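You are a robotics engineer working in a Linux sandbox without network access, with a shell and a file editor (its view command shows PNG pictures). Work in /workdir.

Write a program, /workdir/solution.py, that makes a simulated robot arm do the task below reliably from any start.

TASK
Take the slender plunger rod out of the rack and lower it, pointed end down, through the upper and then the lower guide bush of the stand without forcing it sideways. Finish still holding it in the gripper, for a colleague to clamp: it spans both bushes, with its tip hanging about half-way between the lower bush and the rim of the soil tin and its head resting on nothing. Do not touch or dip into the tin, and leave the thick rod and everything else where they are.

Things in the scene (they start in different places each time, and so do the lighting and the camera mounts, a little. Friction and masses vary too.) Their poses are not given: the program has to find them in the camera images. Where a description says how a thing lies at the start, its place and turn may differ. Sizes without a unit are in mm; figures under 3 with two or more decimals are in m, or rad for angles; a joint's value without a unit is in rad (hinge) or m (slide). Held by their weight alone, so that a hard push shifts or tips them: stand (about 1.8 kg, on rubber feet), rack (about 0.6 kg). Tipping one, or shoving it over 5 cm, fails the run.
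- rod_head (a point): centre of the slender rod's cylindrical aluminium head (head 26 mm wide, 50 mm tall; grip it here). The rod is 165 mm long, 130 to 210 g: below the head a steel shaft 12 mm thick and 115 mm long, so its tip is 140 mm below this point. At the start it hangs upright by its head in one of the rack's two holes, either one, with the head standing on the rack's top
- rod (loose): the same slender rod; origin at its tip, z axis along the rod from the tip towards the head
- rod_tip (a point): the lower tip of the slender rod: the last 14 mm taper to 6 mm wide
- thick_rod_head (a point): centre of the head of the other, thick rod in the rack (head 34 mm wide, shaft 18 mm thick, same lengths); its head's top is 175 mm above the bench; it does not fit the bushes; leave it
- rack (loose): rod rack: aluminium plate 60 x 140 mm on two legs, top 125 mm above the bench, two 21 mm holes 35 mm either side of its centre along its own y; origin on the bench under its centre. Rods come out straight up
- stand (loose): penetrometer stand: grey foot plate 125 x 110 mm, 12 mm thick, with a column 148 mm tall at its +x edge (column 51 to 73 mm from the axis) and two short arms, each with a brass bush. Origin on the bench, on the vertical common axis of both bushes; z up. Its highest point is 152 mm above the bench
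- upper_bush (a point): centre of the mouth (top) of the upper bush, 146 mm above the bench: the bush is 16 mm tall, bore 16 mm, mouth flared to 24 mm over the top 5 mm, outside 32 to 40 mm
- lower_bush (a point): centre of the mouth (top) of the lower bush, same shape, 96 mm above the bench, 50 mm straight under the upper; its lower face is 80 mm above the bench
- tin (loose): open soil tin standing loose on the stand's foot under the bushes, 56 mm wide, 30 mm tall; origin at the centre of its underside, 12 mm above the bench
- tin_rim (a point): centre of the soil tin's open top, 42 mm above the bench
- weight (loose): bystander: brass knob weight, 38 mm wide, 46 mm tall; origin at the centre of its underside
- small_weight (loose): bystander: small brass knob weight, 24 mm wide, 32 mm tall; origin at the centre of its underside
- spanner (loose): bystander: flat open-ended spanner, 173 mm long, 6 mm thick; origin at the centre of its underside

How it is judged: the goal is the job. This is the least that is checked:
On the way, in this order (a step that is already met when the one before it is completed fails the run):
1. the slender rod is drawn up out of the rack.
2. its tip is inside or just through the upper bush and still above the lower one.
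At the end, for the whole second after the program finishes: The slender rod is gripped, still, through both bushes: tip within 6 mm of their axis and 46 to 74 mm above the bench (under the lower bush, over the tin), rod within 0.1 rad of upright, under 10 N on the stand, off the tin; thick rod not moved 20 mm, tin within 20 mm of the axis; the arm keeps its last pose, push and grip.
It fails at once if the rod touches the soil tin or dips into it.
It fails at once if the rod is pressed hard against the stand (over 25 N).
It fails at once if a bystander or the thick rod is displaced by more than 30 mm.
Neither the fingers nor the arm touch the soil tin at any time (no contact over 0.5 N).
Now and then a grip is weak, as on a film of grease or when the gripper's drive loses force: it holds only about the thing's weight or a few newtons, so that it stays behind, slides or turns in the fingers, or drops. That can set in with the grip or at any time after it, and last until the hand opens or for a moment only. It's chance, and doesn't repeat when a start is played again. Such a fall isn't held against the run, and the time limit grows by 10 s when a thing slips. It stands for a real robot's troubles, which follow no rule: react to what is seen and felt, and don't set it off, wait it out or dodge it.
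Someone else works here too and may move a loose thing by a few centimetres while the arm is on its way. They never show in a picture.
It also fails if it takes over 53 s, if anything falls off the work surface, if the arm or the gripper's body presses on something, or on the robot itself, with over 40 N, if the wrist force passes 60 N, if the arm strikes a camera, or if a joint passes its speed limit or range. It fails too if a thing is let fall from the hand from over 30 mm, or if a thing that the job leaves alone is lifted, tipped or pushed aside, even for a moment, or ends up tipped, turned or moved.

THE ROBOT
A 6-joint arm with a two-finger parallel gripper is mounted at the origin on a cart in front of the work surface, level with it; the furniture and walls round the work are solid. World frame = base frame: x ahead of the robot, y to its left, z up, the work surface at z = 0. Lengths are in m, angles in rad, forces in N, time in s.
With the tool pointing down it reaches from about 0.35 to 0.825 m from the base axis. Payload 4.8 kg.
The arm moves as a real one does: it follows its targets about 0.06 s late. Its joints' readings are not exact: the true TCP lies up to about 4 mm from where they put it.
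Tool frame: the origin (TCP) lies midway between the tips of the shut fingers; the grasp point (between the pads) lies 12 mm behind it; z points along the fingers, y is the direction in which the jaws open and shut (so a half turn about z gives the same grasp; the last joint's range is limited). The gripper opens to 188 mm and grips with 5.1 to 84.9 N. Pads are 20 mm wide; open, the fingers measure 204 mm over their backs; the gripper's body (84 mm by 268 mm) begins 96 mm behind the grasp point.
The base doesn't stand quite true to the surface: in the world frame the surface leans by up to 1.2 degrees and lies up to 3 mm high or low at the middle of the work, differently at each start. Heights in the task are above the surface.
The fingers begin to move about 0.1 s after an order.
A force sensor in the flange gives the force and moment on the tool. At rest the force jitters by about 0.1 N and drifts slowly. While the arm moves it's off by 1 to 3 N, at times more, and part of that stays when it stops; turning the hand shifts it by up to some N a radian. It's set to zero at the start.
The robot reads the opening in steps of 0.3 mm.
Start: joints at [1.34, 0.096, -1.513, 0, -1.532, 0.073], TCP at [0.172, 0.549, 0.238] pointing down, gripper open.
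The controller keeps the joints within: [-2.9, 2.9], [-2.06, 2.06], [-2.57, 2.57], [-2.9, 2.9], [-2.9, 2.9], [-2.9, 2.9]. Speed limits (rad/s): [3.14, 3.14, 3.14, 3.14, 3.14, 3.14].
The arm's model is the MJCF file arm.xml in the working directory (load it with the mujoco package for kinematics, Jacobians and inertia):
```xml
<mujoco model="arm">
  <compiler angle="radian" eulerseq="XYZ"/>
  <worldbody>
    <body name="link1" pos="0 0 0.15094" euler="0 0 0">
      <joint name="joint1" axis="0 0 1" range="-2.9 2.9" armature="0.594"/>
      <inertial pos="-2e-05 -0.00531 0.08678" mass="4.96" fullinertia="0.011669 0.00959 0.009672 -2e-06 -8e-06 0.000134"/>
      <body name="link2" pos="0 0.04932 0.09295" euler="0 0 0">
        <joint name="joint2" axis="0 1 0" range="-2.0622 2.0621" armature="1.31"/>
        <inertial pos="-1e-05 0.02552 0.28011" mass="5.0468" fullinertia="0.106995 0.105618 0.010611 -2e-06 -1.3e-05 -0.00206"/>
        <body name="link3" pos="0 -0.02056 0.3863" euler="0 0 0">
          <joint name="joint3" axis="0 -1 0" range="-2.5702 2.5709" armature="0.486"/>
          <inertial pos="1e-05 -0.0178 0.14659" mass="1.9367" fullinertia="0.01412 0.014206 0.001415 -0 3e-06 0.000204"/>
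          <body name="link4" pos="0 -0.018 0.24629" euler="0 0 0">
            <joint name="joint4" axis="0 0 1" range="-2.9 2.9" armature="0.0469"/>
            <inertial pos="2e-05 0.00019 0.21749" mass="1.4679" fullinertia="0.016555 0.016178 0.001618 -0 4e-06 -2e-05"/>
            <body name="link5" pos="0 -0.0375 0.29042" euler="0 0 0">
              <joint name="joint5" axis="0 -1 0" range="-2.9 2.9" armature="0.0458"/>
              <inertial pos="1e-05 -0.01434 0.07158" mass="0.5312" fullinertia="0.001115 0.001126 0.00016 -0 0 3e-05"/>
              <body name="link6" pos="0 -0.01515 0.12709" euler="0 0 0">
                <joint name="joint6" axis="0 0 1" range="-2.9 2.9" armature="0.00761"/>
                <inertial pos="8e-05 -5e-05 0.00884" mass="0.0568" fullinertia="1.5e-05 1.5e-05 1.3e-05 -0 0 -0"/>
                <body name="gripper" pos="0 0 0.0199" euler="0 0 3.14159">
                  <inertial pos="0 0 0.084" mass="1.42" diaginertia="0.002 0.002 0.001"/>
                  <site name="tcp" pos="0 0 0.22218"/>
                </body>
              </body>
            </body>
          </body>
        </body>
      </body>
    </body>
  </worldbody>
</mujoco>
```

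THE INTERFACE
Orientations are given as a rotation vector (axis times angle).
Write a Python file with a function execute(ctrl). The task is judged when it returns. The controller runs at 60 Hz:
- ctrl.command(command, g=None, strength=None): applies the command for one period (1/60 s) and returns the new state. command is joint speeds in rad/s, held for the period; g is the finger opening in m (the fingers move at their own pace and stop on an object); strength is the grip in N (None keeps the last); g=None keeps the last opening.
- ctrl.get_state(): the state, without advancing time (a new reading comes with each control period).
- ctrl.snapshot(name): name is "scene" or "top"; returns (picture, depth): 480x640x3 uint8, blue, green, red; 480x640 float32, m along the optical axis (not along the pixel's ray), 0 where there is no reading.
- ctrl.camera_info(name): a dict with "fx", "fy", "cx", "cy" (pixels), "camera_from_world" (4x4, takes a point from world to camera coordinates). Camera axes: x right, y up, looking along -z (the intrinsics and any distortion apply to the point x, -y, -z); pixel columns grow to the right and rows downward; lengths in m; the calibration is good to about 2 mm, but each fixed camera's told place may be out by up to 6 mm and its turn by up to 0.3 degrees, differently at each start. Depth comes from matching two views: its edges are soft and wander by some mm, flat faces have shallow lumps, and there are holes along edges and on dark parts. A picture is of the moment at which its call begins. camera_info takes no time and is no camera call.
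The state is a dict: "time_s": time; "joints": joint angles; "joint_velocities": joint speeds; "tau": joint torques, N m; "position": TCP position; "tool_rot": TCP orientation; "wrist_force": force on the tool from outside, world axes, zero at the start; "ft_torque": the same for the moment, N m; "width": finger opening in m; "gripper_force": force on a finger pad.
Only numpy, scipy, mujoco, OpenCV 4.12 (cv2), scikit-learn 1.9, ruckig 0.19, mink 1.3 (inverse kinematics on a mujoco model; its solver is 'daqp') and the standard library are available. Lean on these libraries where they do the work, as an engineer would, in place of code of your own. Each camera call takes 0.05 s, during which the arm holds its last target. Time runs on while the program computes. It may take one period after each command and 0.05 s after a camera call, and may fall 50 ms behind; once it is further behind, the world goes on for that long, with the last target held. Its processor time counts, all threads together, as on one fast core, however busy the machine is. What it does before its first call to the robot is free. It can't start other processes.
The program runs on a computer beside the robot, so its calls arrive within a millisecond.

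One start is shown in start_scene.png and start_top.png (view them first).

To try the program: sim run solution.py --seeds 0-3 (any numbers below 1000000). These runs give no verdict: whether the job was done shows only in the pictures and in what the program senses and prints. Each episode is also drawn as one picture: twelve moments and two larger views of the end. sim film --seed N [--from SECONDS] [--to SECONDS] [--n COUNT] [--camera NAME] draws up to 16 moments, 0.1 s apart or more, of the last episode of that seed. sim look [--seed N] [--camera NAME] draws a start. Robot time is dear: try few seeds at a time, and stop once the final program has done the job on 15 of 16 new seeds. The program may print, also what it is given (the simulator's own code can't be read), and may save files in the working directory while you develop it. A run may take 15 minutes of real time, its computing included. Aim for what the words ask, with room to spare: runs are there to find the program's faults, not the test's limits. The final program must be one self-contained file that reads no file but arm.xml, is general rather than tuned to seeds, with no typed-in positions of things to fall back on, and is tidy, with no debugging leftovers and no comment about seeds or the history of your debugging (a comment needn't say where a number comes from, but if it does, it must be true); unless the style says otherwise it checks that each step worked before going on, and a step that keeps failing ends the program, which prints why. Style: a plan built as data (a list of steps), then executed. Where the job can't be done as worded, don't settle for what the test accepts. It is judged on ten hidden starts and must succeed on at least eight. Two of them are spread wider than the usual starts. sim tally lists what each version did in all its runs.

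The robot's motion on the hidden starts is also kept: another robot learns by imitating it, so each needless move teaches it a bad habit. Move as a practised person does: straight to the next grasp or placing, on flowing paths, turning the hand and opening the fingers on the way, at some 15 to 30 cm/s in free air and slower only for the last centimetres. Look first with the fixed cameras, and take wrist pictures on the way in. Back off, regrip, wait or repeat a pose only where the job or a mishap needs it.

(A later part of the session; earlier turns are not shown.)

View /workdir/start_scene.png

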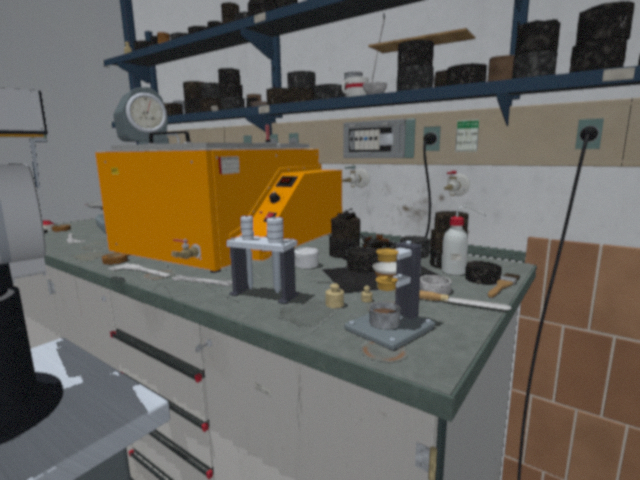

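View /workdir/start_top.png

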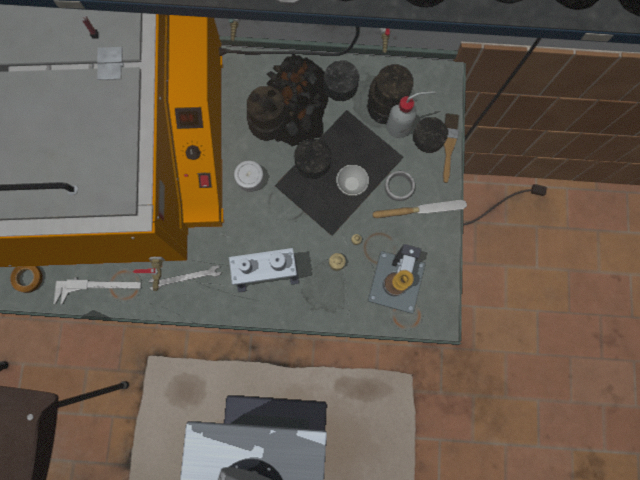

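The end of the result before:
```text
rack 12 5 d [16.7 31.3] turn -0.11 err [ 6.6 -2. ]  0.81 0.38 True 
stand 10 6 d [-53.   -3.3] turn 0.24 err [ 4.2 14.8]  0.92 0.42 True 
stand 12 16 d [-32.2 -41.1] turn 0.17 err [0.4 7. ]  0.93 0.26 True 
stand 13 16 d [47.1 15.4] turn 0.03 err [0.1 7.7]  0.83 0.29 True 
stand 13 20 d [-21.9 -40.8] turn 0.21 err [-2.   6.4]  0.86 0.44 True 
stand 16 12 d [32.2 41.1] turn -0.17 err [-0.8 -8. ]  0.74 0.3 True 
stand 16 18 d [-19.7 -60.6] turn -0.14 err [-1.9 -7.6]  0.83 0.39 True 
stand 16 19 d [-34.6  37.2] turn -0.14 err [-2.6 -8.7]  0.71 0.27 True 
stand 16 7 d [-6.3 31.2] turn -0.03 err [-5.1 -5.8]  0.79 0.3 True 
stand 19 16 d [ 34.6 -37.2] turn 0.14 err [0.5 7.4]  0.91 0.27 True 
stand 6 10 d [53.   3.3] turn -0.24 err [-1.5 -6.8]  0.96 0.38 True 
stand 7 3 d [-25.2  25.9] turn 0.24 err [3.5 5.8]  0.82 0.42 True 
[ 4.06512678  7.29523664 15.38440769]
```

```bash
cd /workdir; cp solution.py dev_solution.py; sed -i '/# DEV$/d' solution.py; awk 'length>100{print FILENAME": "FNR}' solution.py; cat solution.py | sed -n 1,400p
```

```bash
cd /workdir; sed -n '401,$p' solution.py
```

```text
"""Take the slender rod from its rack and hold it in the two bushes of the stand.

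The top camera finds the rod and the bushes, and is tied to the arm by a look at
the gripper's body. The scene camera, which the arm does not block, follows the rack
and the stand if they are moved and shows how the rod sits in the fingers. Near
contact the hand gives way to sideways forces. The plan is at the end of the file.

Lengths are in m. A "height" is measured from the bench, along its normal.
"""
from collections import Counter, deque
from contextlib import suppress
from itertools import combinations

import cv2
import mink
import mujoco
import numpy as np
import ruckig
from scipy import ndimage, optimize
from scipy.spatial.transform import Rotation

DT = 1 / 60

# The rod, the rack and the stand.
ROD_LENGTH, HEAD_LENGTH, HEAD_WIDTH, THICK_HEAD_WIDTH = 0.165, 0.050, 0.026, 0.034
GROOVES = np.array([0.009, 0.025, 0.041])       # below the head's top
RACK_TOP, HOLE_SPACING = 0.125, 0.070
HEAD_TOP = RACK_TOP + HEAD_LENGTH               # of a rod in the rack
BUSH_TOP, BUSH_RADIUS, COLUMN_DISTANCE = 0.146, 0.0195, 0.062
LOWER_BUSH_FACE, TIN_RIM = 0.080, 0.042
TIP_GOAL = (LOWER_BUSH_FACE + TIN_RIM) / 2

# The gripper, in the tool frame. The shell is the light-coloured cover of its body.
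FLANGE = 0.222
SHELL_HALF = np.array([0.026, 0.1295])
SHELL_TOP, SHELL_BOTTOM = -0.221, -0.130
BODY_MIN, BODY_MAX = np.array([-0.058, -0.134, -0.222]), np.array([0.026, 0.134, -0.108])
OPENING, GRIP_FORCE = 0.056, 60.0
GRIP_DEPTH = 0.037                              # from the head's top down to the fingertips
LEAST_GRIP_DEPTH = 0.018

# Motion.
CRUISE, DRAW, NEAR, SLOW, ENTER = 0.28, 0.18, 0.10, 0.06, 0.04      # speeds
ACCELERATION, JERK = 0.7, 6.0
SERVO_LAG, TRIM_RATE = 0.06, 4.0
CLEARANCE = 0.025                               # round the gripper's body
HAND_CRUISE, HAND_HOVER = 0.280, 0.215          # heights of the empty hand's TCP
TIP_CRUISE, TIP_HOVER = 0.215, 0.185            # heights of the carried rod's tip

SEARCH = (0.0, 0.0, 0.008, -0.008)              # aim beside the hole, by number of misses
MAX_SETBACKS = 3                                # of one kind


class Setback(Exception):
    """A step did not work. The kind selects what is done about it."""

    def __init__(self, kind, why, where=None):
        super().__init__(why)
        self.kind, self.where = kind, where


def unit(v):
    return v / np.linalg.norm(v)


def heading(angle):
    return np.stack([np.cos(angle), np.sin(angle)], -1)


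def bearing(v):
    return np.arctan2(v[1], v[0])


def grid(*axes):
    return np.stack(np.meshgrid(*axes, indexing="ij"), -1)


def span(half, step):
    n = round(half / step)
    return np.arange(-n, n + 1) * step


# ---------------------------------------------------------------- seeing

class View:
    """One picture, its depth and its camera."""

    def __init__(self, picture, depth, info):
        self.colour = picture.astype(np.float32)
        self.grey = cv2.cvtColor(self.colour, cv2.COLOR_BGR2GRAY)
        self.depth = depth
        self.focal = np.array([info["fx"], -info["fy"]])
        self.centre = np.array([info["cx"], info["cy"]])
        pose = np.linalg.inv(info["camera_from_world"])
        self.axes, self.eye = pose[:3, :3], pose[:3, 3]

    def points(self, mask):
        """World points of the masked pixels."""
        v, u = np.nonzero(mask)
        rays = np.c_[(np.c_[u, v] - self.centre) / self.focal, -np.ones(len(u))]
        return rays * self.depth[mask][:, None] @ self.axes.T + self.eye

    def distance(self, points):
        """The depth that a surface at these world points would show."""
        return (self.eye - points) @ self.axes[:, 2]

    def sample(self, image, points, mode=cv2.INTER_LINEAR):
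        """The image's values at a two-dimensional array of world points."""
        local = (points - self.eye) @ self.axes
        pixels = local[..., :2] / -local[..., 2:] * self.focal + self.centre
        return cv2.remap(image, pixels.astype(np.float32), None, mode)

    def shade(self, points):
        """Log brightness at world points, in blue, in which bare metal stands out best."""
        blue = self.sample(self.colour, points, cv2.INTER_CUBIC)[..., 0]
        return np.log(np.maximum(blue, 0) + 10)

    def overshoot(self, points):
        """How far behind each world point the seen surface lies; NaN without a reading."""
        seen = self.sample(self.depth, points, cv2.INTER_NEAREST)
        return np.where(seen > 0, seen - self.distance(points), np.nan)


class Bench:
    """The plane of the work surface."""

    def __init__(self, cloud):
        near = cloud[(abs(cloud[:, 2]) < 0.03) & (cloud[:, 0] > 0.35)
                     & (np.hypot(cloud[:, 0], cloud[:, 1]) < 1.0)][::5]
        if len(near) < 500:
            raise Setback("unseen", "the bench is not in the picture")
        terms = np.c_[near[:, :2], np.ones(len(near))]
        keep = np.ones(len(near), bool)
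        for tolerance in (0.02, 0.012, 0.008, 0.008):
            fit = np.linalg.lstsq(terms[keep], near[keep, 2], rcond=None)[0]
            keep = abs(terms @ fit - near[:, 2]) < tolerance
        self.slope, self.level = fit[:2], fit[2]
        self.up = unit(np.r_[-self.slope, 1.0])

    def point(self, xy, height):
        foot = np.concatenate([xy, (xy @ self.slope + self.level)[..., None]], -1)
        return foot + height * self.up

    def height(self, points):
        return (points[..., 2] - self.level - points[..., :2] @ self.slope) * self.up[2]

    def foot(self, points):
        return points[..., :2] - self.height(points)[..., None] * self.up[:2]


class Overhead:
    """A top picture, searched for the things on the bench."""

    CELL = 0.002
    MAP = grid(np.arange(0.30, 0.85, CELL), np.arange(-0.60, 0.60, CELL))

    def __init__(self, view):
        self.view = view
        valid = view.depth > 0
        self.cloud = view.points(valid)
        self.bench = Bench(self.cloud)
        heights = np.zeros_like(view.depth)
        heights[valid] = self.bench.height(self.cloud)
        weights = cv2.GaussianBlur(valid.astype(np.float32), (0, 0), 1)
        self.heights = cv2.GaussianBlur(heights, (0, 0), 1) / np.maximum(weights, 1e-3)

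    def at(self, image, xy, height):
        return self.view.sample(image, self.bench.point(xy, height), cv2.INTER_CUBIC)

    def heads(self):
        """The axes of the slender and of the thick rod in the rack."""
        def misfit(pair):
            return abs(np.linalg.norm(pair[0] - pair[1]) - HOLE_SPACING)

        heights = self.at(self.heights, self.MAP, HEAD_TOP)
        raised = (heights > (RACK_TOP + HEAD_TOP) / 2).astype(np.uint8)
        count, labels, stats, centres = cv2.connectedComponentsWithStats(raised)
        areas = stats[:, cv2.CC_STAT_AREA] * self.CELL ** 2
        blobs = [self.MAP[0, 0] + centres[i, ::-1] * self.CELL for i in range(1, count)
                 if 1e-4 < areas[i] < 20e-4 and abs(heights[labels == i].max() - HEAD_TOP) < 0.02]
        if len(blobs) >= 2:
            pair = min(combinations(blobs, 2), key=misfit)
            marks = [self.centre_mark(rough) for rough in pair]
            slender, thick = sorted(marks, key=self.thickness)
            if misfit(marks) < 0.008 and self.thickness(thick) > self.thickness(slender) + 0.3:
                return slender, thick
        raise Setback("unseen", "no rack with a slender and a thick rod is in the picture")

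    def centre_mark(self, rough):
        """The middle of a head's top: a dot darker than the whole ring round it."""
        offsets = grid(span(0.024, 0.0005), span(0.024, 0.0005))
        grey = cv2.GaussianBlur(self.at(self.view.grey, rough + offsets, HEAD_TOP), (0, 0), 2)
        ring = cv2.circle(np.zeros((33, 33), np.uint8), (16, 16), 16, 1)
        contrast = (cv2.erode(grey, ring) - grey) * (np.linalg.norm(offsets, axis=-1) < 0.014)
        dot = cv2.GaussianBlur(grey, (0, 0), 4) - cv2.GaussianBlur(grey, (0, 0), 8)
        return rough + offsets.reshape(-1, 2)[(dot * (contrast > contrast.max() / 2)).argmin()]

    def thickness(self, axis):
        """Positive if a head's bright top ends at the thick radius, negative at the slender."""
        rays = heading(bearing(self.view.eye[:2] - axis) + np.radians(span(70, 10)))
        radii = np.array([HEAD_WIDTH, THICK_HEAD_WIDTH])[:, None] / 2 + [-0.002, 0.002]
        points = self.bench.point(axis + rays[:, None] * radii.reshape(-1, 1), HEAD_TOP)
        slender, thick = -np.diff(self.view.shade(points).mean(0))[::2]
        return thick - slender

    def bush(self):
        """The axis of the bushes: a small brass patch at the upper bush's height."""
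        blue, green, red = cv2.split(self.view.colour)
        brass = np.minimum(red, 1.3 * green) - blue
        is_brass = self.at(brass / (self.view.grey + 10), self.MAP, BUSH_TOP) > 0.45
        level = abs(self.at(self.heights, self.MAP, BUSH_TOP) - BUSH_TOP + 0.008) < 0.028
        score = (cv2.blur(np.float32(is_brass & level), (17, 17))
                 - 2 * cv2.blur(np.float32(is_brass), (51, 51)))
        centre = self.MAP.reshape(-1, 2)[score.argmax()]
        # The lower bush shows beyond the rim's near side, so only the far side is fitted.
        rays = heading(bearing(centre - self.view.eye[:2]) + np.radians(span(105, 7.5)))
        radii = np.arange(0.012, 0.030, 0.00025)
        for _ in range(3):
            profiles = self.at(brass, centre + rays[:, None] * radii[:, None], BUSH_TOP)
            falls = ndimage.gaussian_filter1d(profiles, 3, axis=1, order=1)
            rim = centre + rays * radii[falls.argmin(1), None]
            fit = optimize.least_squares(
                lambda xy: np.linalg.norm(rim - xy, axis=1) - BUSH_RADIUS,
                centre, loss="cauchy", f_scale=0.0007, x_scale=0.001)
            centre = fit.x
        if score.max() < 0.05 or np.median(abs(fit.fun)) > 0.002:
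            raise Setback("unseen", "no brass bush is in the picture")
        return centre

    def column(self, bush):
        """The middle of the stand's column."""
        spots = bush + COLUMN_DISTANCE * heading(np.radians(np.arange(0, 360, 2)))
        level = abs(self.at(self.heights, spots[None], BUSH_TOP)[0] - BUSH_TOP) < 0.015
        width = ndimage.gaussian_filter1d(np.float32(level), 8, mode="wrap")
        return spots[width.argmax()]

    def tall_things(self):
        """Points, about 15 mm apart, on whatever is high enough to meet the gripper's body."""
        points = self.cloud[(self.bench.height(self.cloud) > HEAD_TOP + 0.03)
                            & (self.cloud[:, 0] > 0.35)
                            & (np.hypot(self.cloud[:, 0], self.cloud[:, 1]) < 0.95)]
        cells = np.floor(points / 0.015) @ [1, 1e3, 1e6]
        return points[np.unique(cells, return_index=True)[1]]


class Holder:
    """The rack or the stand, followed in the scene camera by its first depth and colours.

    `origin` is the axis of the hole for the rod and `top` the height of that hole's mouth.
    The thing lies within `margin` of the line from `origin` to `other_end`.
    """

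    def __init__(self, view, bench, top, origin, other_end, margin):
        self.bench, self.top, self.origin = bench, top, origin
        smooth = cv2.morphologyEx(view.depth, cv2.MORPH_GRADIENT, np.ones((3, 3))) < 0.025
        points = view.points(smooth & (view.depth > 0) & (view.depth < 1.4))
        offsets, line = points[:, :2] - origin, other_end - origin
        along = np.clip(offsets @ line / (line @ line), 0, 1)
        heights = bench.height(points)
        points = points[(np.linalg.norm(offsets - along[:, None] * line, axis=1) < margin)
                        & (heights > 0.06) & (heights < HEAD_TOP + 0.01)]
        if len(points) < 100:
            raise Setback("unseen", "the scene camera cannot see the rack or the stand")
        self.points = np.random.default_rng(0).permutation(points)[:500]
        self.colours = self.tint(view, self.points[None])
        self.pivot = self.points[:, :2].mean(0)
        self.motion = np.zeros(3)       # shift in x and y, and turn about the pivot

    @staticmethod
    def tint(view, points):
        return np.log(view.sample(view.colour, points) + 20)

    def shifts(self, xy, motions):
        """How far each of the motions carries each of the points."""
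        offsets, turn = xy - self.pivot, motions[:, 2, None, None]
        return (offsets * (np.cos(turn) - 1) + offsets[:, ::-1] * [-1, 1] * np.sin(turn)
                + motions[:, None, :2])

    def mismatch(self, view, motions, count):
        """From 0 to 1 for each motion, over the first `count` points."""
        shift = self.shifts(self.points[:count, :2], motions)
        points = self.points[:count] + np.dstack([shift, shift @ self.bench.slope])
        depth = np.nan_to_num(abs(view.overshoot(points)), nan=0.01) / 0.015
        colour = abs(self.tint(view, points) - self.colours[:, :count]) @ np.ones(3) / 0.9
        return (np.minimum(depth, 1) + np.minimum(colour, 1)).mean(1) / 2

    def update(self, view):
        """Find the thing again, and return whether it has been moved."""
        best = self.motion
        for reach, step, turn, turn_step, count in ((0.064, 0.008, 0.3, 0.3, 60),
                                                    (0.008, 0.004, 0.24, 0.08, 160),
                                                    (0.004, 0.002, 0.08, 0.04, 300),
                                                    (0.001, 0.001, 0.02, 0.02, 500)):
            motions = best + grid(span(reach, step), span(reach, step),
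                                  span(turn, turn_step)).reshape(-1, 3)
            best = motions[self.mismatch(view, motions, count).argmin()]
        before, after = self.mismatch(view, np.array([self.motion, best]), 500)
        moved = np.linalg.norm(best[:2] - self.motion[:2]) > 0.004 and after < before - 0.05
        if moved and after > 0.6:
            raise Setback("unseen", "the rack or the stand has gone from its place")
        if moved:
            self.motion = best
        return moved

    def may_hold_rod(self, view):
        """Whether a head is seen standing on the hole, or something hides that spot."""
        column = [self.bench.point(self.place, self.top + h) for h in np.arange(0.02, 0.04, 0.002)]
        points = np.array(column) + np.outer(span(0.014, 0.002), view.axes[:, 0])[:, None]
        return np.mean(view.overshoot(points) < 0.02) > 0.2

    @property
    def place(self):
        return self.origin + self.shifts(self.origin[None], self.motion[None])[0, 0]


def edge_shift(view, centre, across, along, edges):
    """How far along `across` the shell's edges are seen from where they are expected.

    Each edge is (offset, sign), with sign +1 where the picture brightens along `across`.
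    `along` holds the offsets, parallel to the edges, at which they are sampled.
    """
    shifts = span(0.016, 0.0004)
    votes = 0
    for offset, sign in edges:
        points = centre + along[:, None] + (offset + shifts)[:, None] * across
        rise = sign * ndimage.gaussian_filter1d(view.shade(points), 2.5, axis=1, order=1)
        votes = votes + np.tanh(np.maximum(rise, 0) / 0.12).mean(0) / len(edges)
    if votes.max() - np.median(votes) < 0.06:
        raise Setback("unseen", "the gripper's body is not clear in the picture")
    return shifts[votes.argmax()]


def face_shift(view, face, normal):
    """How far along its normal a face of the shell is seen from where it is expected."""
    behind = view.overshoot(face)
    shifts = behind * ((face - view.eye) @ normal) / view.distance(face)
    shifts = shifts[abs(shifts) < 0.02]
    if len(shifts) < 15:
        raise Setback("unseen", "the gripper's body is not where the arm reports it")
    return np.median(shifts)


def hand_from_above(view, position, axes):
    """Where the top camera sees the TCP."""
    x, y, z = axes.T
    top = position + SHELL_TOP * z
    face = top + grid(span(0.014, 0.002), span(0.118, 0.002)) @ axes.T[:2]
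    top = top + face_shift(view, face, z) * z
    half_x, half_y = SHELL_HALF
    top = top + x * edge_shift(view, top, x, np.outer(span(0.115, 0.003), y),
                               [(-half_x, 1), (half_x, -1)])
    # The shell's other end is under the forearm.
    top = top + y * edge_shift(view, top, y, np.outer(span(0.020, 0.002), x), [(half_y, -1)])
    return top - SHELL_TOP * z


def hand_from_side(view, position, axes):
    """Where the scene camera sees the TCP."""
    x, y, z = axes.T
    lever = np.sign((view.eye - position) @ x) * SHELL_HALF[0] * x + SHELL_BOTTOM * z
    edge = position + lever
    face = edge + grid(span(0.11, 0.004), np.arange(-0.05, -0.01, 0.004)) @ axes.T[1:]
    edge = edge + face_shift(view, face, x) * x
    edge = edge + z * edge_shift(view, edge, z, np.outer(span(0.11, 0.004), y), [(0, -1)])
    edge = edge + y * edge_shift(view, edge, y, np.outer(np.arange(-0.04, -0.005, 0.002), z),
                                 [(-SHELL_HALF[1], 1), (SHELL_HALF[1], -1)])
    return edge - lever


def grip_depth(view, tcp, axes):
    """How far above the fingertips the head's top is: by depth, then by the head's grooves."""
    levels = np.arange(-0.06, 0.075, 0.0005)
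    front = tcp + unit(np.r_[view.eye[:2] - tcp[:2], 0]) * HEAD_WIDTH / 2
    points = front + grid(span(0.005, 0.001), -levels) @ axes.T[1:]
    solid = (abs(view.overshoot(points) - 0.003) < 0.022).mean(0) * (levels > -0.01)
    if solid.sum() < 16:
        raise Setback("unseen", "the head cannot be seen between the fingers")
    rough = levels[ndimage.gaussian_filter1d(solid, 4, order=1).argmin()]
    darkness = ndimage.gaussian_filter1d(view.shade(points).mean(0), 3, order=2)
    tops = rough + 0.003 + span(0.009, 0.0005)
    comb = np.interp(tops[:, None] - GROOVES, levels, darkness)
    return tops[(comb.mean(1) + comb.min(1)).argmax()]


def rod_swing(view, tcp, axes, depth):
    """The rod's shift along the pads at the TCP, and its turn about the jaws' axis.

    Both lie along the line of sight, so they come from the ranges of head and shaft.
    """
    levels = np.arange(0.008, ROD_LENGTH - 0.015, 0.002)        # below the head's top
    points = tcp + grid(span(0.008, 0.001), levels - depth) @ axes.T[1:]
    nearest = np.nan_to_num(view.overshoot(points), nan=1.0).min(0)
    seen = abs(nearest) < 0.06
    head, shaft = seen & (levels < 0.035), seen & (levels > 0.105)
    if head.sum() < 5 or shaft.sum() < 10:
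        return 0.0, 0.0
    # Soft edges make the thin shaft read further off than the head, the more so from afar.
    ranges = np.array([np.median(nearest[head]),
                       np.percentile(nearest[shaft], 25) - 0.028 * view.distance(tcp) ** 2])
    shifts = (ranges + HEAD_WIDTH / 2) / (unit(tcp - view.eye) @ axes[:, 0])
```

```text
    lean, shift = np.polyfit([levels[head].mean() - depth, levels[shaft].mean() - depth], shifts, 1)
    return shift, lean


# ---------------------------------------------------------------- moving

def ramp(length, speed, end_speed=0.0):
    """The distance covered in each period of a jerk-limited move from rest."""
    goal = ruckig.InputParameter(1)
    goal.target_position = [length]
    goal.target_velocity = [min(end_speed, np.sqrt(length * ACCELERATION / 2))]
    goal.max_velocity, goal.max_acceleration, goal.max_jerk = [speed], [ACCELERATION], [JERK]
    move = ruckig.Trajectory(1)
    ruckig.Ruckig(1).calculate(goal, move)
    times = np.linspace(0, move.duration, max(round(move.duration / DT), 1) + 1)
    return np.diff([move.at_time(time)[0][0] for time in times])


def flowing_path(start, velocity, legs, end_speed):
    """One position per period along (point, speed) legs.

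    Each leg gathers speed while the one before it slows down, which rounds the corners.
    The velocity at the start fades out in the same way.
    """
    pace = np.linalg.norm(velocity)
    fade = np.linspace(1, 0, round((pace / ACCELERATION + ACCELERATION / JERK) / DT) + 1)[1:]
    steps = np.outer(fade ** 2 * (3 - 2 * fade), velocity * DT)
    corner, slowing = start + steps.sum(0), len(steps)
    for index, (point, speed) in enumerate(legs):
        length = np.linalg.norm(point - corner) + 1e-9
        run = ramp(length, speed, end_speed if index == len(legs) - 1 else 0.0)
        begin = len(steps) - min(slowing, len(run))
        steps = np.vstack([steps, np.zeros((begin + len(run) - len(steps), 3))])
        steps[begin:] += np.outer(run, (point - corner) / length)
        corner, slowing = point, np.argmax(run[::-1] >= 0.999 * run.max())
    return start + np.cumsum(steps, axis=0)


def turning(start, end, count):
    """One orientation per period, eased in and out."""
    share = np.linspace(0, 1, count + 1)[1:, None]
    whole = Rotation.from_matrix(end @ start.T).as_rotvec()
    return Rotation.from_rotvec(whole * share ** 2 * (3 - 2 * share)).as_matrix() @ start


class Arm:
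    """Drives the TCP along paths, and reads the fingers, the wrist and the cameras."""

    def __init__(self, ctrl):
        model = mujoco.MjModel.from_xml_path("arm.xml")
        self.ctrl = ctrl
        self.state = ctrl.get_state()
        self.joints = mink.Configuration(model, self.state["joints"])
        self.task = mink.FrameTask("tcp", "site", position_cost=1.0, orientation_cost=0.3)
        self.limits = [mink.ConfigurationLimit(model),
                       mink.VelocityLimit(model, {f"joint{i}": 2.2 for i in range(1, 7)})]
        self.position, self.axes = self.measured()
        self.velocity = np.zeros(3)
        self.opening = None
        self.targets = deque([np.r_[self.state["time_s"], self.joints.q]], maxlen=10)
        self.wrenches = deque([self.wrench()], maxlen=20)
        self.zero = np.zeros(6)
        self.weak_for = 0.0             # how long the pads' force has been low

    def measured(self):
        return (np.array(self.state["position"]),
                Rotation.from_rotvec(self.state["tool_rot"]).as_matrix())

    def wrench(self):
        return np.r_[self.state["wrist_force"], self.state["ft_torque"]]

    def look(self, camera):
        """A picture, with the TCP's position and axes at that moment."""
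        pose = self.measured()
        view = View(*self.ctrl.snapshot(camera), self.ctrl.camera_info(camera))
        self.state = self.ctrl.get_state()
        self.targets.append(np.r_[self.state["time_s"], self.joints.q])
        return view, *pose

    def tick(self, position, axes):
        """Aim at a pose for one period, trimming out the servos' standing error."""
        self.task.set_target(mink.SE3.from_rotation_and_translation(
            mink.SO3.from_matrix(axes), position))
        speeds = mink.solve_ik(self.joints, [self.task], DT, "daqp", 1e-8, limits=self.limits)
        self.joints.integrate_inplace(speeds, DT)
        times, *angles = np.array(self.targets).T
        due = np.array([np.interp(self.state["time_s"] - SERVO_LAG, times, a) for a in angles])
        trim = TRIM_RATE * np.clip(due - self.state["joints"], -0.005, 0.005)
        self.state = self.ctrl.command(speeds + trim, g=self.opening, strength=GRIP_FORCE)
        self.targets.append(np.r_[self.state["time_s"], self.joints.q])
        self.wrenches.append(self.wrench())
        self.weak_for = self.weak_for + DT if self.state["gripper_force"] < GRIP_FORCE / 2 else 0.0
        self.velocity = (position - self.position) / DT
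        self.position, self.axes = position, axes

    def tare(self):
        self.zero = np.median(self.wrenches, axis=0)

    def load(self):
        """Force and moment since the last tare, without single-reading spikes."""
        return np.median(list(self.wrenches)[-3:], axis=0) - self.zero

    def side_force(self, below_tcp):
        """The level force at a contact under the TCP, from the moment, which drifts less."""
        moment = self.load()[3:]
        return np.array([-moment[1], moment[0], 0]) / (FLANGE + below_tcp)

    def give_way(self, below_tcp):
        """One period's step away from a sideways contact."""
        force = self.side_force(below_tcp)
        size = np.linalg.norm(force) + 1e-9
        return force / size * np.clip(0.005 * (size - 0.3), 0, 0.025) * DT

    def route(self, legs, axes=None, end_speed=0.0):
        """The poses along (point, speed) legs, carrying on from the present motion."""
        path = flowing_path(self.position, self.velocity, legs, end_speed)
        return list(zip(path, turning(self.axes, self.axes if axes is None else axes, len(path))))

    def follow(self, route, watch=None):
        """Run a route. `watch` is called every period; it raises or returns a sideways step."""
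        aside = np.zeros(3)
        for position, axes in route:
            if watch:
                aside = aside + watch()
            self.tick(position + aside, axes)

    def move(self, legs, axes=None, end_speed=0.0, watch=None):
        self.follow(self.route(legs, axes, end_speed), watch)

    def brake(self, rate=1.5):
        """Come to rest in a straight line."""
        velocity = self.velocity
        count = int(np.linalg.norm(velocity) / rate / DT) + 1
        for share in np.linspace(1, 0, count + 1)[1:]:
            self.tick(self.position + velocity * share * DT, self.axes)

    def coast(self, seconds):
        for _ in range(round(seconds / DT)):
            self.tick(self.position + self.velocity * DT, self.axes)

    def hold(self, seconds, watch=None):
        self.follow([(self.position, self.axes)] * round(seconds / DT), watch)
        self.velocity = np.zeros(3)


# ---------------------------------------------------------------- the job

class Job:
    """What is known about the scene, and the steps that plans are made of."""

    def __init__(self, ctrl):
        self.arm = Arm(ctrl)
        self.bench = self.obstacles = self.scene_eye = None
        self.holders = {}
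        self.top_offset = np.zeros(3)   # from the top camera's world to the arm's
        self.side_offset = np.zeros(3)  # from the scene camera's world to the arm's
        self.depth = GRIP_DEPTH         # of the head between the fingers
        self.shift = self.lean = 0.0    # of the rod between the fingers
        self.misses = Counter()         # how often the tip has missed each hole

    # Geometry

    @property
    def hang(self):
        """From the TCP down to the rod's tip."""
        return ROD_LENGTH - self.depth

    def above(self, xy, height):
        return self.bench.point(xy, height) + self.top_offset

    def height(self):
        return self.bench.height(self.arm.position - self.top_offset)

    def distance_to(self, xy):
        return np.linalg.norm(self.bench.foot(self.arm.position - self.top_offset) - xy)

    def raised(self, height):
        """The point straight above or below the TCP at a height."""
        return self.arm.position + (height - self.height()) * self.bench.up

    def aim(self, where):
        """Where the TCP puts the tip over the hole. After misses it tries either side, along
        the scene camera's line of sight, in which the rod's place is least sure."""
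        place = self.holders[where].place
        search = SEARCH[self.misses[where] % len(SEARCH)]
        return place + unit(place - self.scene_eye[:2]) * search - self.arm.axes[:2, 0] * self.shift

    def clearance(self, position, axes):
        """The gap between the gripper's body and the tall things round the work."""
        local = (self.obstacles + self.top_offset - position) @ axes
        outside = np.maximum(np.maximum(BODY_MIN - local, local - BODY_MAX), 0)
        return np.linalg.norm(outside, axis=1).min(initial=1.0)

    def hand_axes(self, where):
        """A hand with room to come down, as nearly face-on to the scene camera as can be."""
        xy, lowest = self.holders[where].place, self.holders[where].top + HEAD_LENGTH - GRIP_DEPTH
        face_on, up = bearing(xy - self.scene_eye[:2]) - np.pi / 2, self.bench.up
        for turn in sorted(np.radians(span(60, 5)), key=abs):
            x = unit(np.cross(up, np.r_[heading(face_on + turn), 0]))
            axes = np.c_[x, np.cross(x, up), -up]
            if all(self.clearance(self.above(xy, lowest + rise), axes) > CLEARANCE
                   for rise in (0, 0.1)):
                return axes @ Rotation.from_euler("y", -self.lean).as_matrix()
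        raise Setback("no room", "there is no room for the gripper's body")

    def fly(self, corners, hover, axes, watch=None):
        """Go by the corners, lifted if the gripper's body needs it, and down through `hover`."""
        for lift in np.arange(0, 0.2, 0.02):
            legs = [(corner + lift * self.bench.up, CRUISE) for corner in corners]
            route = self.arm.route([*legs, (hover, CRUISE)], axes, end_speed=SLOW)
            if all(self.clearance(*pose) > CLEARANCE - 0.008 for pose in route[:10:-8]):
                return self.arm.follow(route, watch)
        raise Setback("no room", "there is no free way for the gripper's body")

    # Checks

    def tie_top_camera(self):
        view, position, axes = self.arm.look("top")
        offset = position - hand_from_above(view, position, axes)
        return offset

    def side_view(self):
        """A scene picture, with the TCP in it and the hand's axes."""
        view, position, axes = self.arm.look("scene")
        with suppress(Setback):         # the body can be above the picture's edge
            self.side_offset = position - hand_from_side(view, position, axes)
        return view, position - self.side_offset, axes

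    def check_place(self, where, view, kind):
        if self.holders[where].update(view):
            raise Setback(kind, f"the {where} has been moved", where)

    def check_head(self):
        if abs(self.arm.state["width"] - HEAD_WIDTH) > 0.004:
            raise Setback("lost", "the rod has slipped out of the fingers")
        return np.zeros(3)

    def check_grip(self):
        self.check_head()
        if self.arm.weak_for > 0.2:
            raise Setback("weak grip", "the gripper has lost its force")
        return np.zeros(3)

    def check_slide(self, picture, kind, tolerance):
        depth = grip_depth(*picture)
        slide, self.depth = self.depth - depth, depth
        if abs(slide) > tolerance:
            raise Setback(kind, f"the rod has slid {slide * 1000:.0f} mm in the fingers")

    def feel_down(self, where, tip_height, speed, end_speed=0.0):
        """Lower the rod, giving way sideways and slowing under load. False if it is stopped."""
        arm, up = self.arm, self.bench.up
        pace, stalled = max(-arm.velocity @ up, 0.0), 0.0
        while (left := self.height() - self.hang - tip_height) > 1e-4:
            self.check_head()
            lever = min(self.hang, self.height() - self.holders[where].top)
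            push, side = arm.load()[:3] @ up, np.linalg.norm(arm.side_force(lever))
            ease = np.clip((3.0 - max(side, push - 2.0)) / 2.0, 0, 1)
            stalled = stalled + DT if ease < 0.2 else 0.0
            if push > 6.0 or side > 6.0 or stalled > 0.6:
                arm.velocity = np.zeros(3)
                return False
            wanted = min(speed * ease, np.sqrt(end_speed ** 2 + 0.4 * left))
            pace += np.clip(wanted - pace, -3 * ACCELERATION * DT, ACCELERATION / 2 * DT)
            arm.tick(arm.position - up * min(pace * DT, left) + arm.give_way(lever), arm.axes)
        arm.velocity = -up * (pace if end_speed else 0.0)
        return True

    def missed(self, where):
        self.misses[where] += 1
        return Setback("blocked", f"the rod does not go freely into the {where}", where)

    # Steps

    def survey(self):
        """Find the bench, the slender rod, the bushes and what is in the way."""
        top = Overhead(self.arm.look("top")[0])
        (rod, thick_rod), bush = top.heads(), top.bush()
        self.bench, self.obstacles = top.bench, top.tall_things()
        scene = self.arm.look("scene")[0]
        self.scene_eye = scene.eye
        self.holders = {
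            "rack": Holder(scene, self.bench, RACK_TOP, rod, thick_rod, 0.055),
            "stand": Holder(scene, self.bench, BUSH_TOP, bush, top.column(bush), 0.035)}

    def reach(self, where):
        """Bring the open hand over the head, keeping away from the arm's base."""
        holder, start = self.holders[where], self.arm.position
        hover = holder.top - RACK_TOP + HAND_HOVER
        if self.distance_to(holder.place) > 0.1:
            outwards = heading((bearing(start) + bearing(holder.place)) / 2)
            middle = (start[:2] + holder.place) / 2
            middle += outwards * max(0.0, 0.45 - middle @ outwards)
            corners = [self.above(middle, HAND_CRUISE), self.above(holder.place, HAND_CRUISE)]
        else:
            corners = [self.above(holder.place, hover + 0.012)]
        if self.height() < hover - 0.02 and self.distance_to(holder.place) < 0.1:
            corners.insert(0, self.raised(hover + 0.012))
        self.arm.opening = OPENING
        self.fly(corners, self.above(holder.place, hover), self.hand_axes(where))

    def sight_head(self, where):
        """Tie the cameras to the arm, and see that the rod is still where it was."""
        self.top_offset = self.tie_top_camera()
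        self.arm.coast(0.08)
        self.check_place(where, self.side_view()[0], "head moved")

    def straddle(self, where):
        """Lower the open fingers round the head."""
        arm, holder = self.arm, self.holders[where]
        head_top = holder.top + HEAD_LENGTH
        arm.tare()

        def watch():
            if arm.load()[2] > 6 or np.linalg.norm(arm.side_force(0)) > 4:
                arm.velocity = np.zeros(3)
                raise Setback("bad grasp", "the fingers met something on the way down", where)
            return np.zeros(3)

        arm.move([(self.above(holder.place, min(head_top + 0.005, self.height())), NEAR),
                  (self.above(holder.place, head_top - GRIP_DEPTH), NEAR)],
                 self.hand_axes(where), watch=watch)

    def grip(self, where):
        arm = self.arm
        arm.opening = 0.0
        for _ in range(round(0.6 / DT)):
            arm.hold(DT, lambda: arm.give_way(-0.02))
            if not arm.weak_for:
                break
        if abs(arm.state["width"] - HEAD_WIDTH) > 0.004:
            raise Setback("bad grasp", "the fingers have not closed on the slender head", where)
        self.depth, self.misses = GRIP_DEPTH, Counter()
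        self.check_grip()

    def draw(self, where, firm=True):
        """Lift the rod straight up until its tip is level with the hole's mouth."""
        top = self.holders[where].top
        check = self.check_grip if firm else self.check_head
        if self.height() - self.hang < top - 0.008:
            self.arm.move([(self.raised(self.height() + 0.004), ENTER),
                           (self.raised(top + self.hang), DRAW)], end_speed=DRAW,
                          watch=lambda: check() + self.arm.give_way(self.height() - top))

    def carry(self, where, firm=True):
        """Bring the hanging rod over the hole."""
        target, hang = self.aim(where), self.hang
        over = hang + (TIP_CRUISE if self.distance_to(target) > 0.06 else TIP_HOVER + 0.01)
        self.fly([self.raised(over), self.above(target, over)],
                 self.above(target, TIP_HOVER + hang), self.hand_axes(where),
                 self.check_grip if firm else self.check_head)

    def sight_hole(self, where):
        """Tie the top camera to the arm here too, and look at the hole and at the grip."""
        with suppress(Setback):         # the earlier tie is good to a few millimetres
            offset = self.tie_top_camera()
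            if np.linalg.norm((offset - self.top_offset)[:2]) < 0.006:
                self.top_offset = np.r_[offset[:2], (offset[2] + self.top_offset[2]) / 2]
        self.arm.coast(0.08)
        picture = self.side_view()
        self.check_place(where, picture[0], "hole moved")
        if where == "stand":
            self.check_slide(picture, "slid", 0.006)

    def enter(self, where):
        """Centre the tip over the hole and feel it in."""
        top, target = self.holders[where].top, self.aim(where)
        self.arm.move([(self.above(target, top + 0.018 + self.hang), NEAR),
                       (self.above(target, top + 0.007 + self.hang), SLOW)],
                      self.hand_axes(where), ENTER, self.check_head)
        self.arm.tare()
        if not self.feel_down(where, top - 0.016, ENTER, ENTER):
            raise self.missed(where)

    def thread(self):
        """Feel the tip on into the lower bush, and look once more before it nears the tin."""
        if not self.feel_down("stand", LOWER_BUSH_FACE + 0.005, SLOW, ENTER):
            raise self.missed("stand")
        picture = self.side_view()
        self.check_place("stand", picture[0], "hole moved")
        self.check_slide(picture, "slid in bushes", 0.003)

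    def set_height(self):
        """Bring the tip half-way between the lower bush and the tin, free of side load."""
        arm, goal = self.arm, TIP_GOAL + self.hang

        def watch():
            return self.check_head() + arm.give_way(goal - BUSH_TOP)

        if self.height() < goal:
            arm.move([(self.raised(goal), SLOW)], watch=watch)
        elif not self.feel_down("stand", TIP_GOAL, SLOW):
            raise self.missed("stand")
        arm.hold(0.2, watch)

    def confirm(self):
        picture = self.side_view()
        self.check_grip()
        self.check_place("stand", picture[0], "hole moved")
        self.check_slide(picture, "slid in bushes", 0.002)
        side = np.linalg.norm(self.arm.side_force(self.height() - BUSH_TOP))
        if side > 2.0:
            raise self.missed("stand")
        print(f"The rod hangs in both bushes, its tip {(self.height() - self.hang) * 1000:.0f} mm "
              f"above the bench, with {side:.1f} N sideways.")

    # Steps that only a mishap needs

    def stop(self):
        self.arm.brake()

    def back_out(self, where):
        """Lift the rod clear of a hole that it did not go into."""
        top = self.holders[where].top
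        self.arm.move([(self.raised(TIP_HOVER + self.hang), NEAR)],
                      watch=lambda: self.check_head() + self.arm.give_way(self.height() - top))

    def gauge(self, free):
        """Watch a disturbed rod: does it still creep and, if it hangs free, has it turned?"""
        self.arm.brake()
        depths, swings = [], []
        for _ in range(4):
            self.arm.hold(0.08, self.check_grip)
            picture = self.side_view()
            depths.append(grip_depth(*picture))
            swings.append(rod_swing(*picture, depths[-1]))
        self.depth = np.mean(depths[-2:])
        if free:
            shift, lean = np.mean(swings, axis=0)
            self.shift, self.lean = shift * (abs(shift) > 0.002), lean * (abs(lean) > 0.04)
        if np.mean(depths[:2]) - self.depth > 0.001 or self.depth < LEAST_GRIP_DEPTH:
            raise Setback("weak grip", "the rod is not held safely")

    def back_to_rack(self):
        """Bring the tip into the rack's hole, unless it has not yet left it."""
        rack = self.holders["rack"]
        in_hole = self.distance_to(rack.place) < 0.015 and self.height() - self.hang < RACK_TOP
        self.arm.brake(ACCELERATION)
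        if not in_hole:
            if self.distance_to(self.holders["stand"].place) < 0.02:
                self.draw("stand", firm=False)
            self.carry("rack", firm=False)
            self.sight_hole("rack")
            self.enter("rack")

    def seat(self):
        """Stand the head on the rack. A rod that has slid gets there early."""
        seated = HEAD_TOP - ROD_LENGTH
        if not self.feel_down("rack", seated + GRIP_DEPTH, NEAR, ENTER):
            raise self.missed("rack")
        self.feel_down("rack", seated, ENTER)

    def release(self):
        self.arm.brake()
        self.arm.opening, self.shift, self.lean = OPENING, 0.0, 0.0
        self.arm.hold(0.3)

    def find_rod(self):
        """See where a rod that has left the fingers is."""
        where = min(self.holders, key=lambda name: self.distance_to(self.holders[name].place))
        if self.holders[where].may_hold_rod(self.arm.look("scene")[0]):
            raise Setback("found", f"the rod seems to hang in the {where}", where)
        raise Setback("fallen", "the rod has fallen, and cannot be picked up upright")


# ---------------------------------------------------------------- the plan

FINISH = [(Job.set_height,), (Job.confirm,)]
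LOWER = [(Job.enter, "stand"), (Job.thread,), *FINISH]
INSERT = [(Job.carry, "stand"), (Job.sight_hole, "stand"), *LOWER]
TAKE = [(Job.straddle, "rack"), (Job.grip, "rack"), (Job.draw, "rack"), *INSERT]
FETCH = [(Job.reach, "rack"), (Job.sight_head, "rack"), *TAKE]
PLAN = [(Job.survey,), *FETCH]

RETAKE = [(Job.straddle, "stand"), (Job.grip, "stand"), *FINISH]
REFETCH = [(Job.reach, "stand"), (Job.sight_head, "stand"), *RETAKE]
REGRIP = [(Job.back_to_rack,), (Job.seat,), (Job.release,), *TAKE]

# What replaces the rest of the plan after a setback of a kind, at a place.
RECOVERIES = {
    ("head moved", "rack"): FETCH,
    ("head moved", "stand"): REFETCH,
    ("bad grasp", "rack"): [(Job.release,), *FETCH],
    ("bad grasp", "stand"): [(Job.release,), *REFETCH],
    ("hole moved", "stand"): [(Job.draw, "stand"), *INSERT],
    ("hole moved", "rack"): REGRIP,
    ("blocked", "stand"): [(Job.back_out, "stand"), (Job.gauge, True),
                           (Job.sight_hole, "stand"), *LOWER],
    ("blocked", "rack"): [(Job.back_out, "rack"), *REGRIP],
    ("slid", None): [(Job.gauge, True), *LOWER],
    ("slid in bushes", None): [(Job.gauge, False), *FINISH],
    ("weak grip", None): REGRIP,
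    ("lost", None): [(Job.release,), (Job.find_rod,)],
    ("found", "rack"): FETCH,
    ("found", "stand"): REFETCH,
}


def execute(ctrl):
    job, steps, setbacks = Job(ctrl), deque(PLAN), Counter()
    while steps:
        step = action, *arguments = steps.popleft()
        try:
            action(job, *arguments)
        except Setback as setback:
            print(f"{job.arm.state['time_s']:.1f} s, {action.__name__}: {setback}.")
            case = setback.kind, setback.where
            setbacks[case] += 1
            if setback.kind == "unseen":
                recovery = [(Job.stop,), step, *steps]
            else:
                recovery = RECOVERIES.get(case)
            if recovery is None or setbacks[case] > MAX_SETBACKS:
                job.stop()
                print(f"Stopped with the job not done: {setback}.")
                return
            steps = deque(recovery)
```

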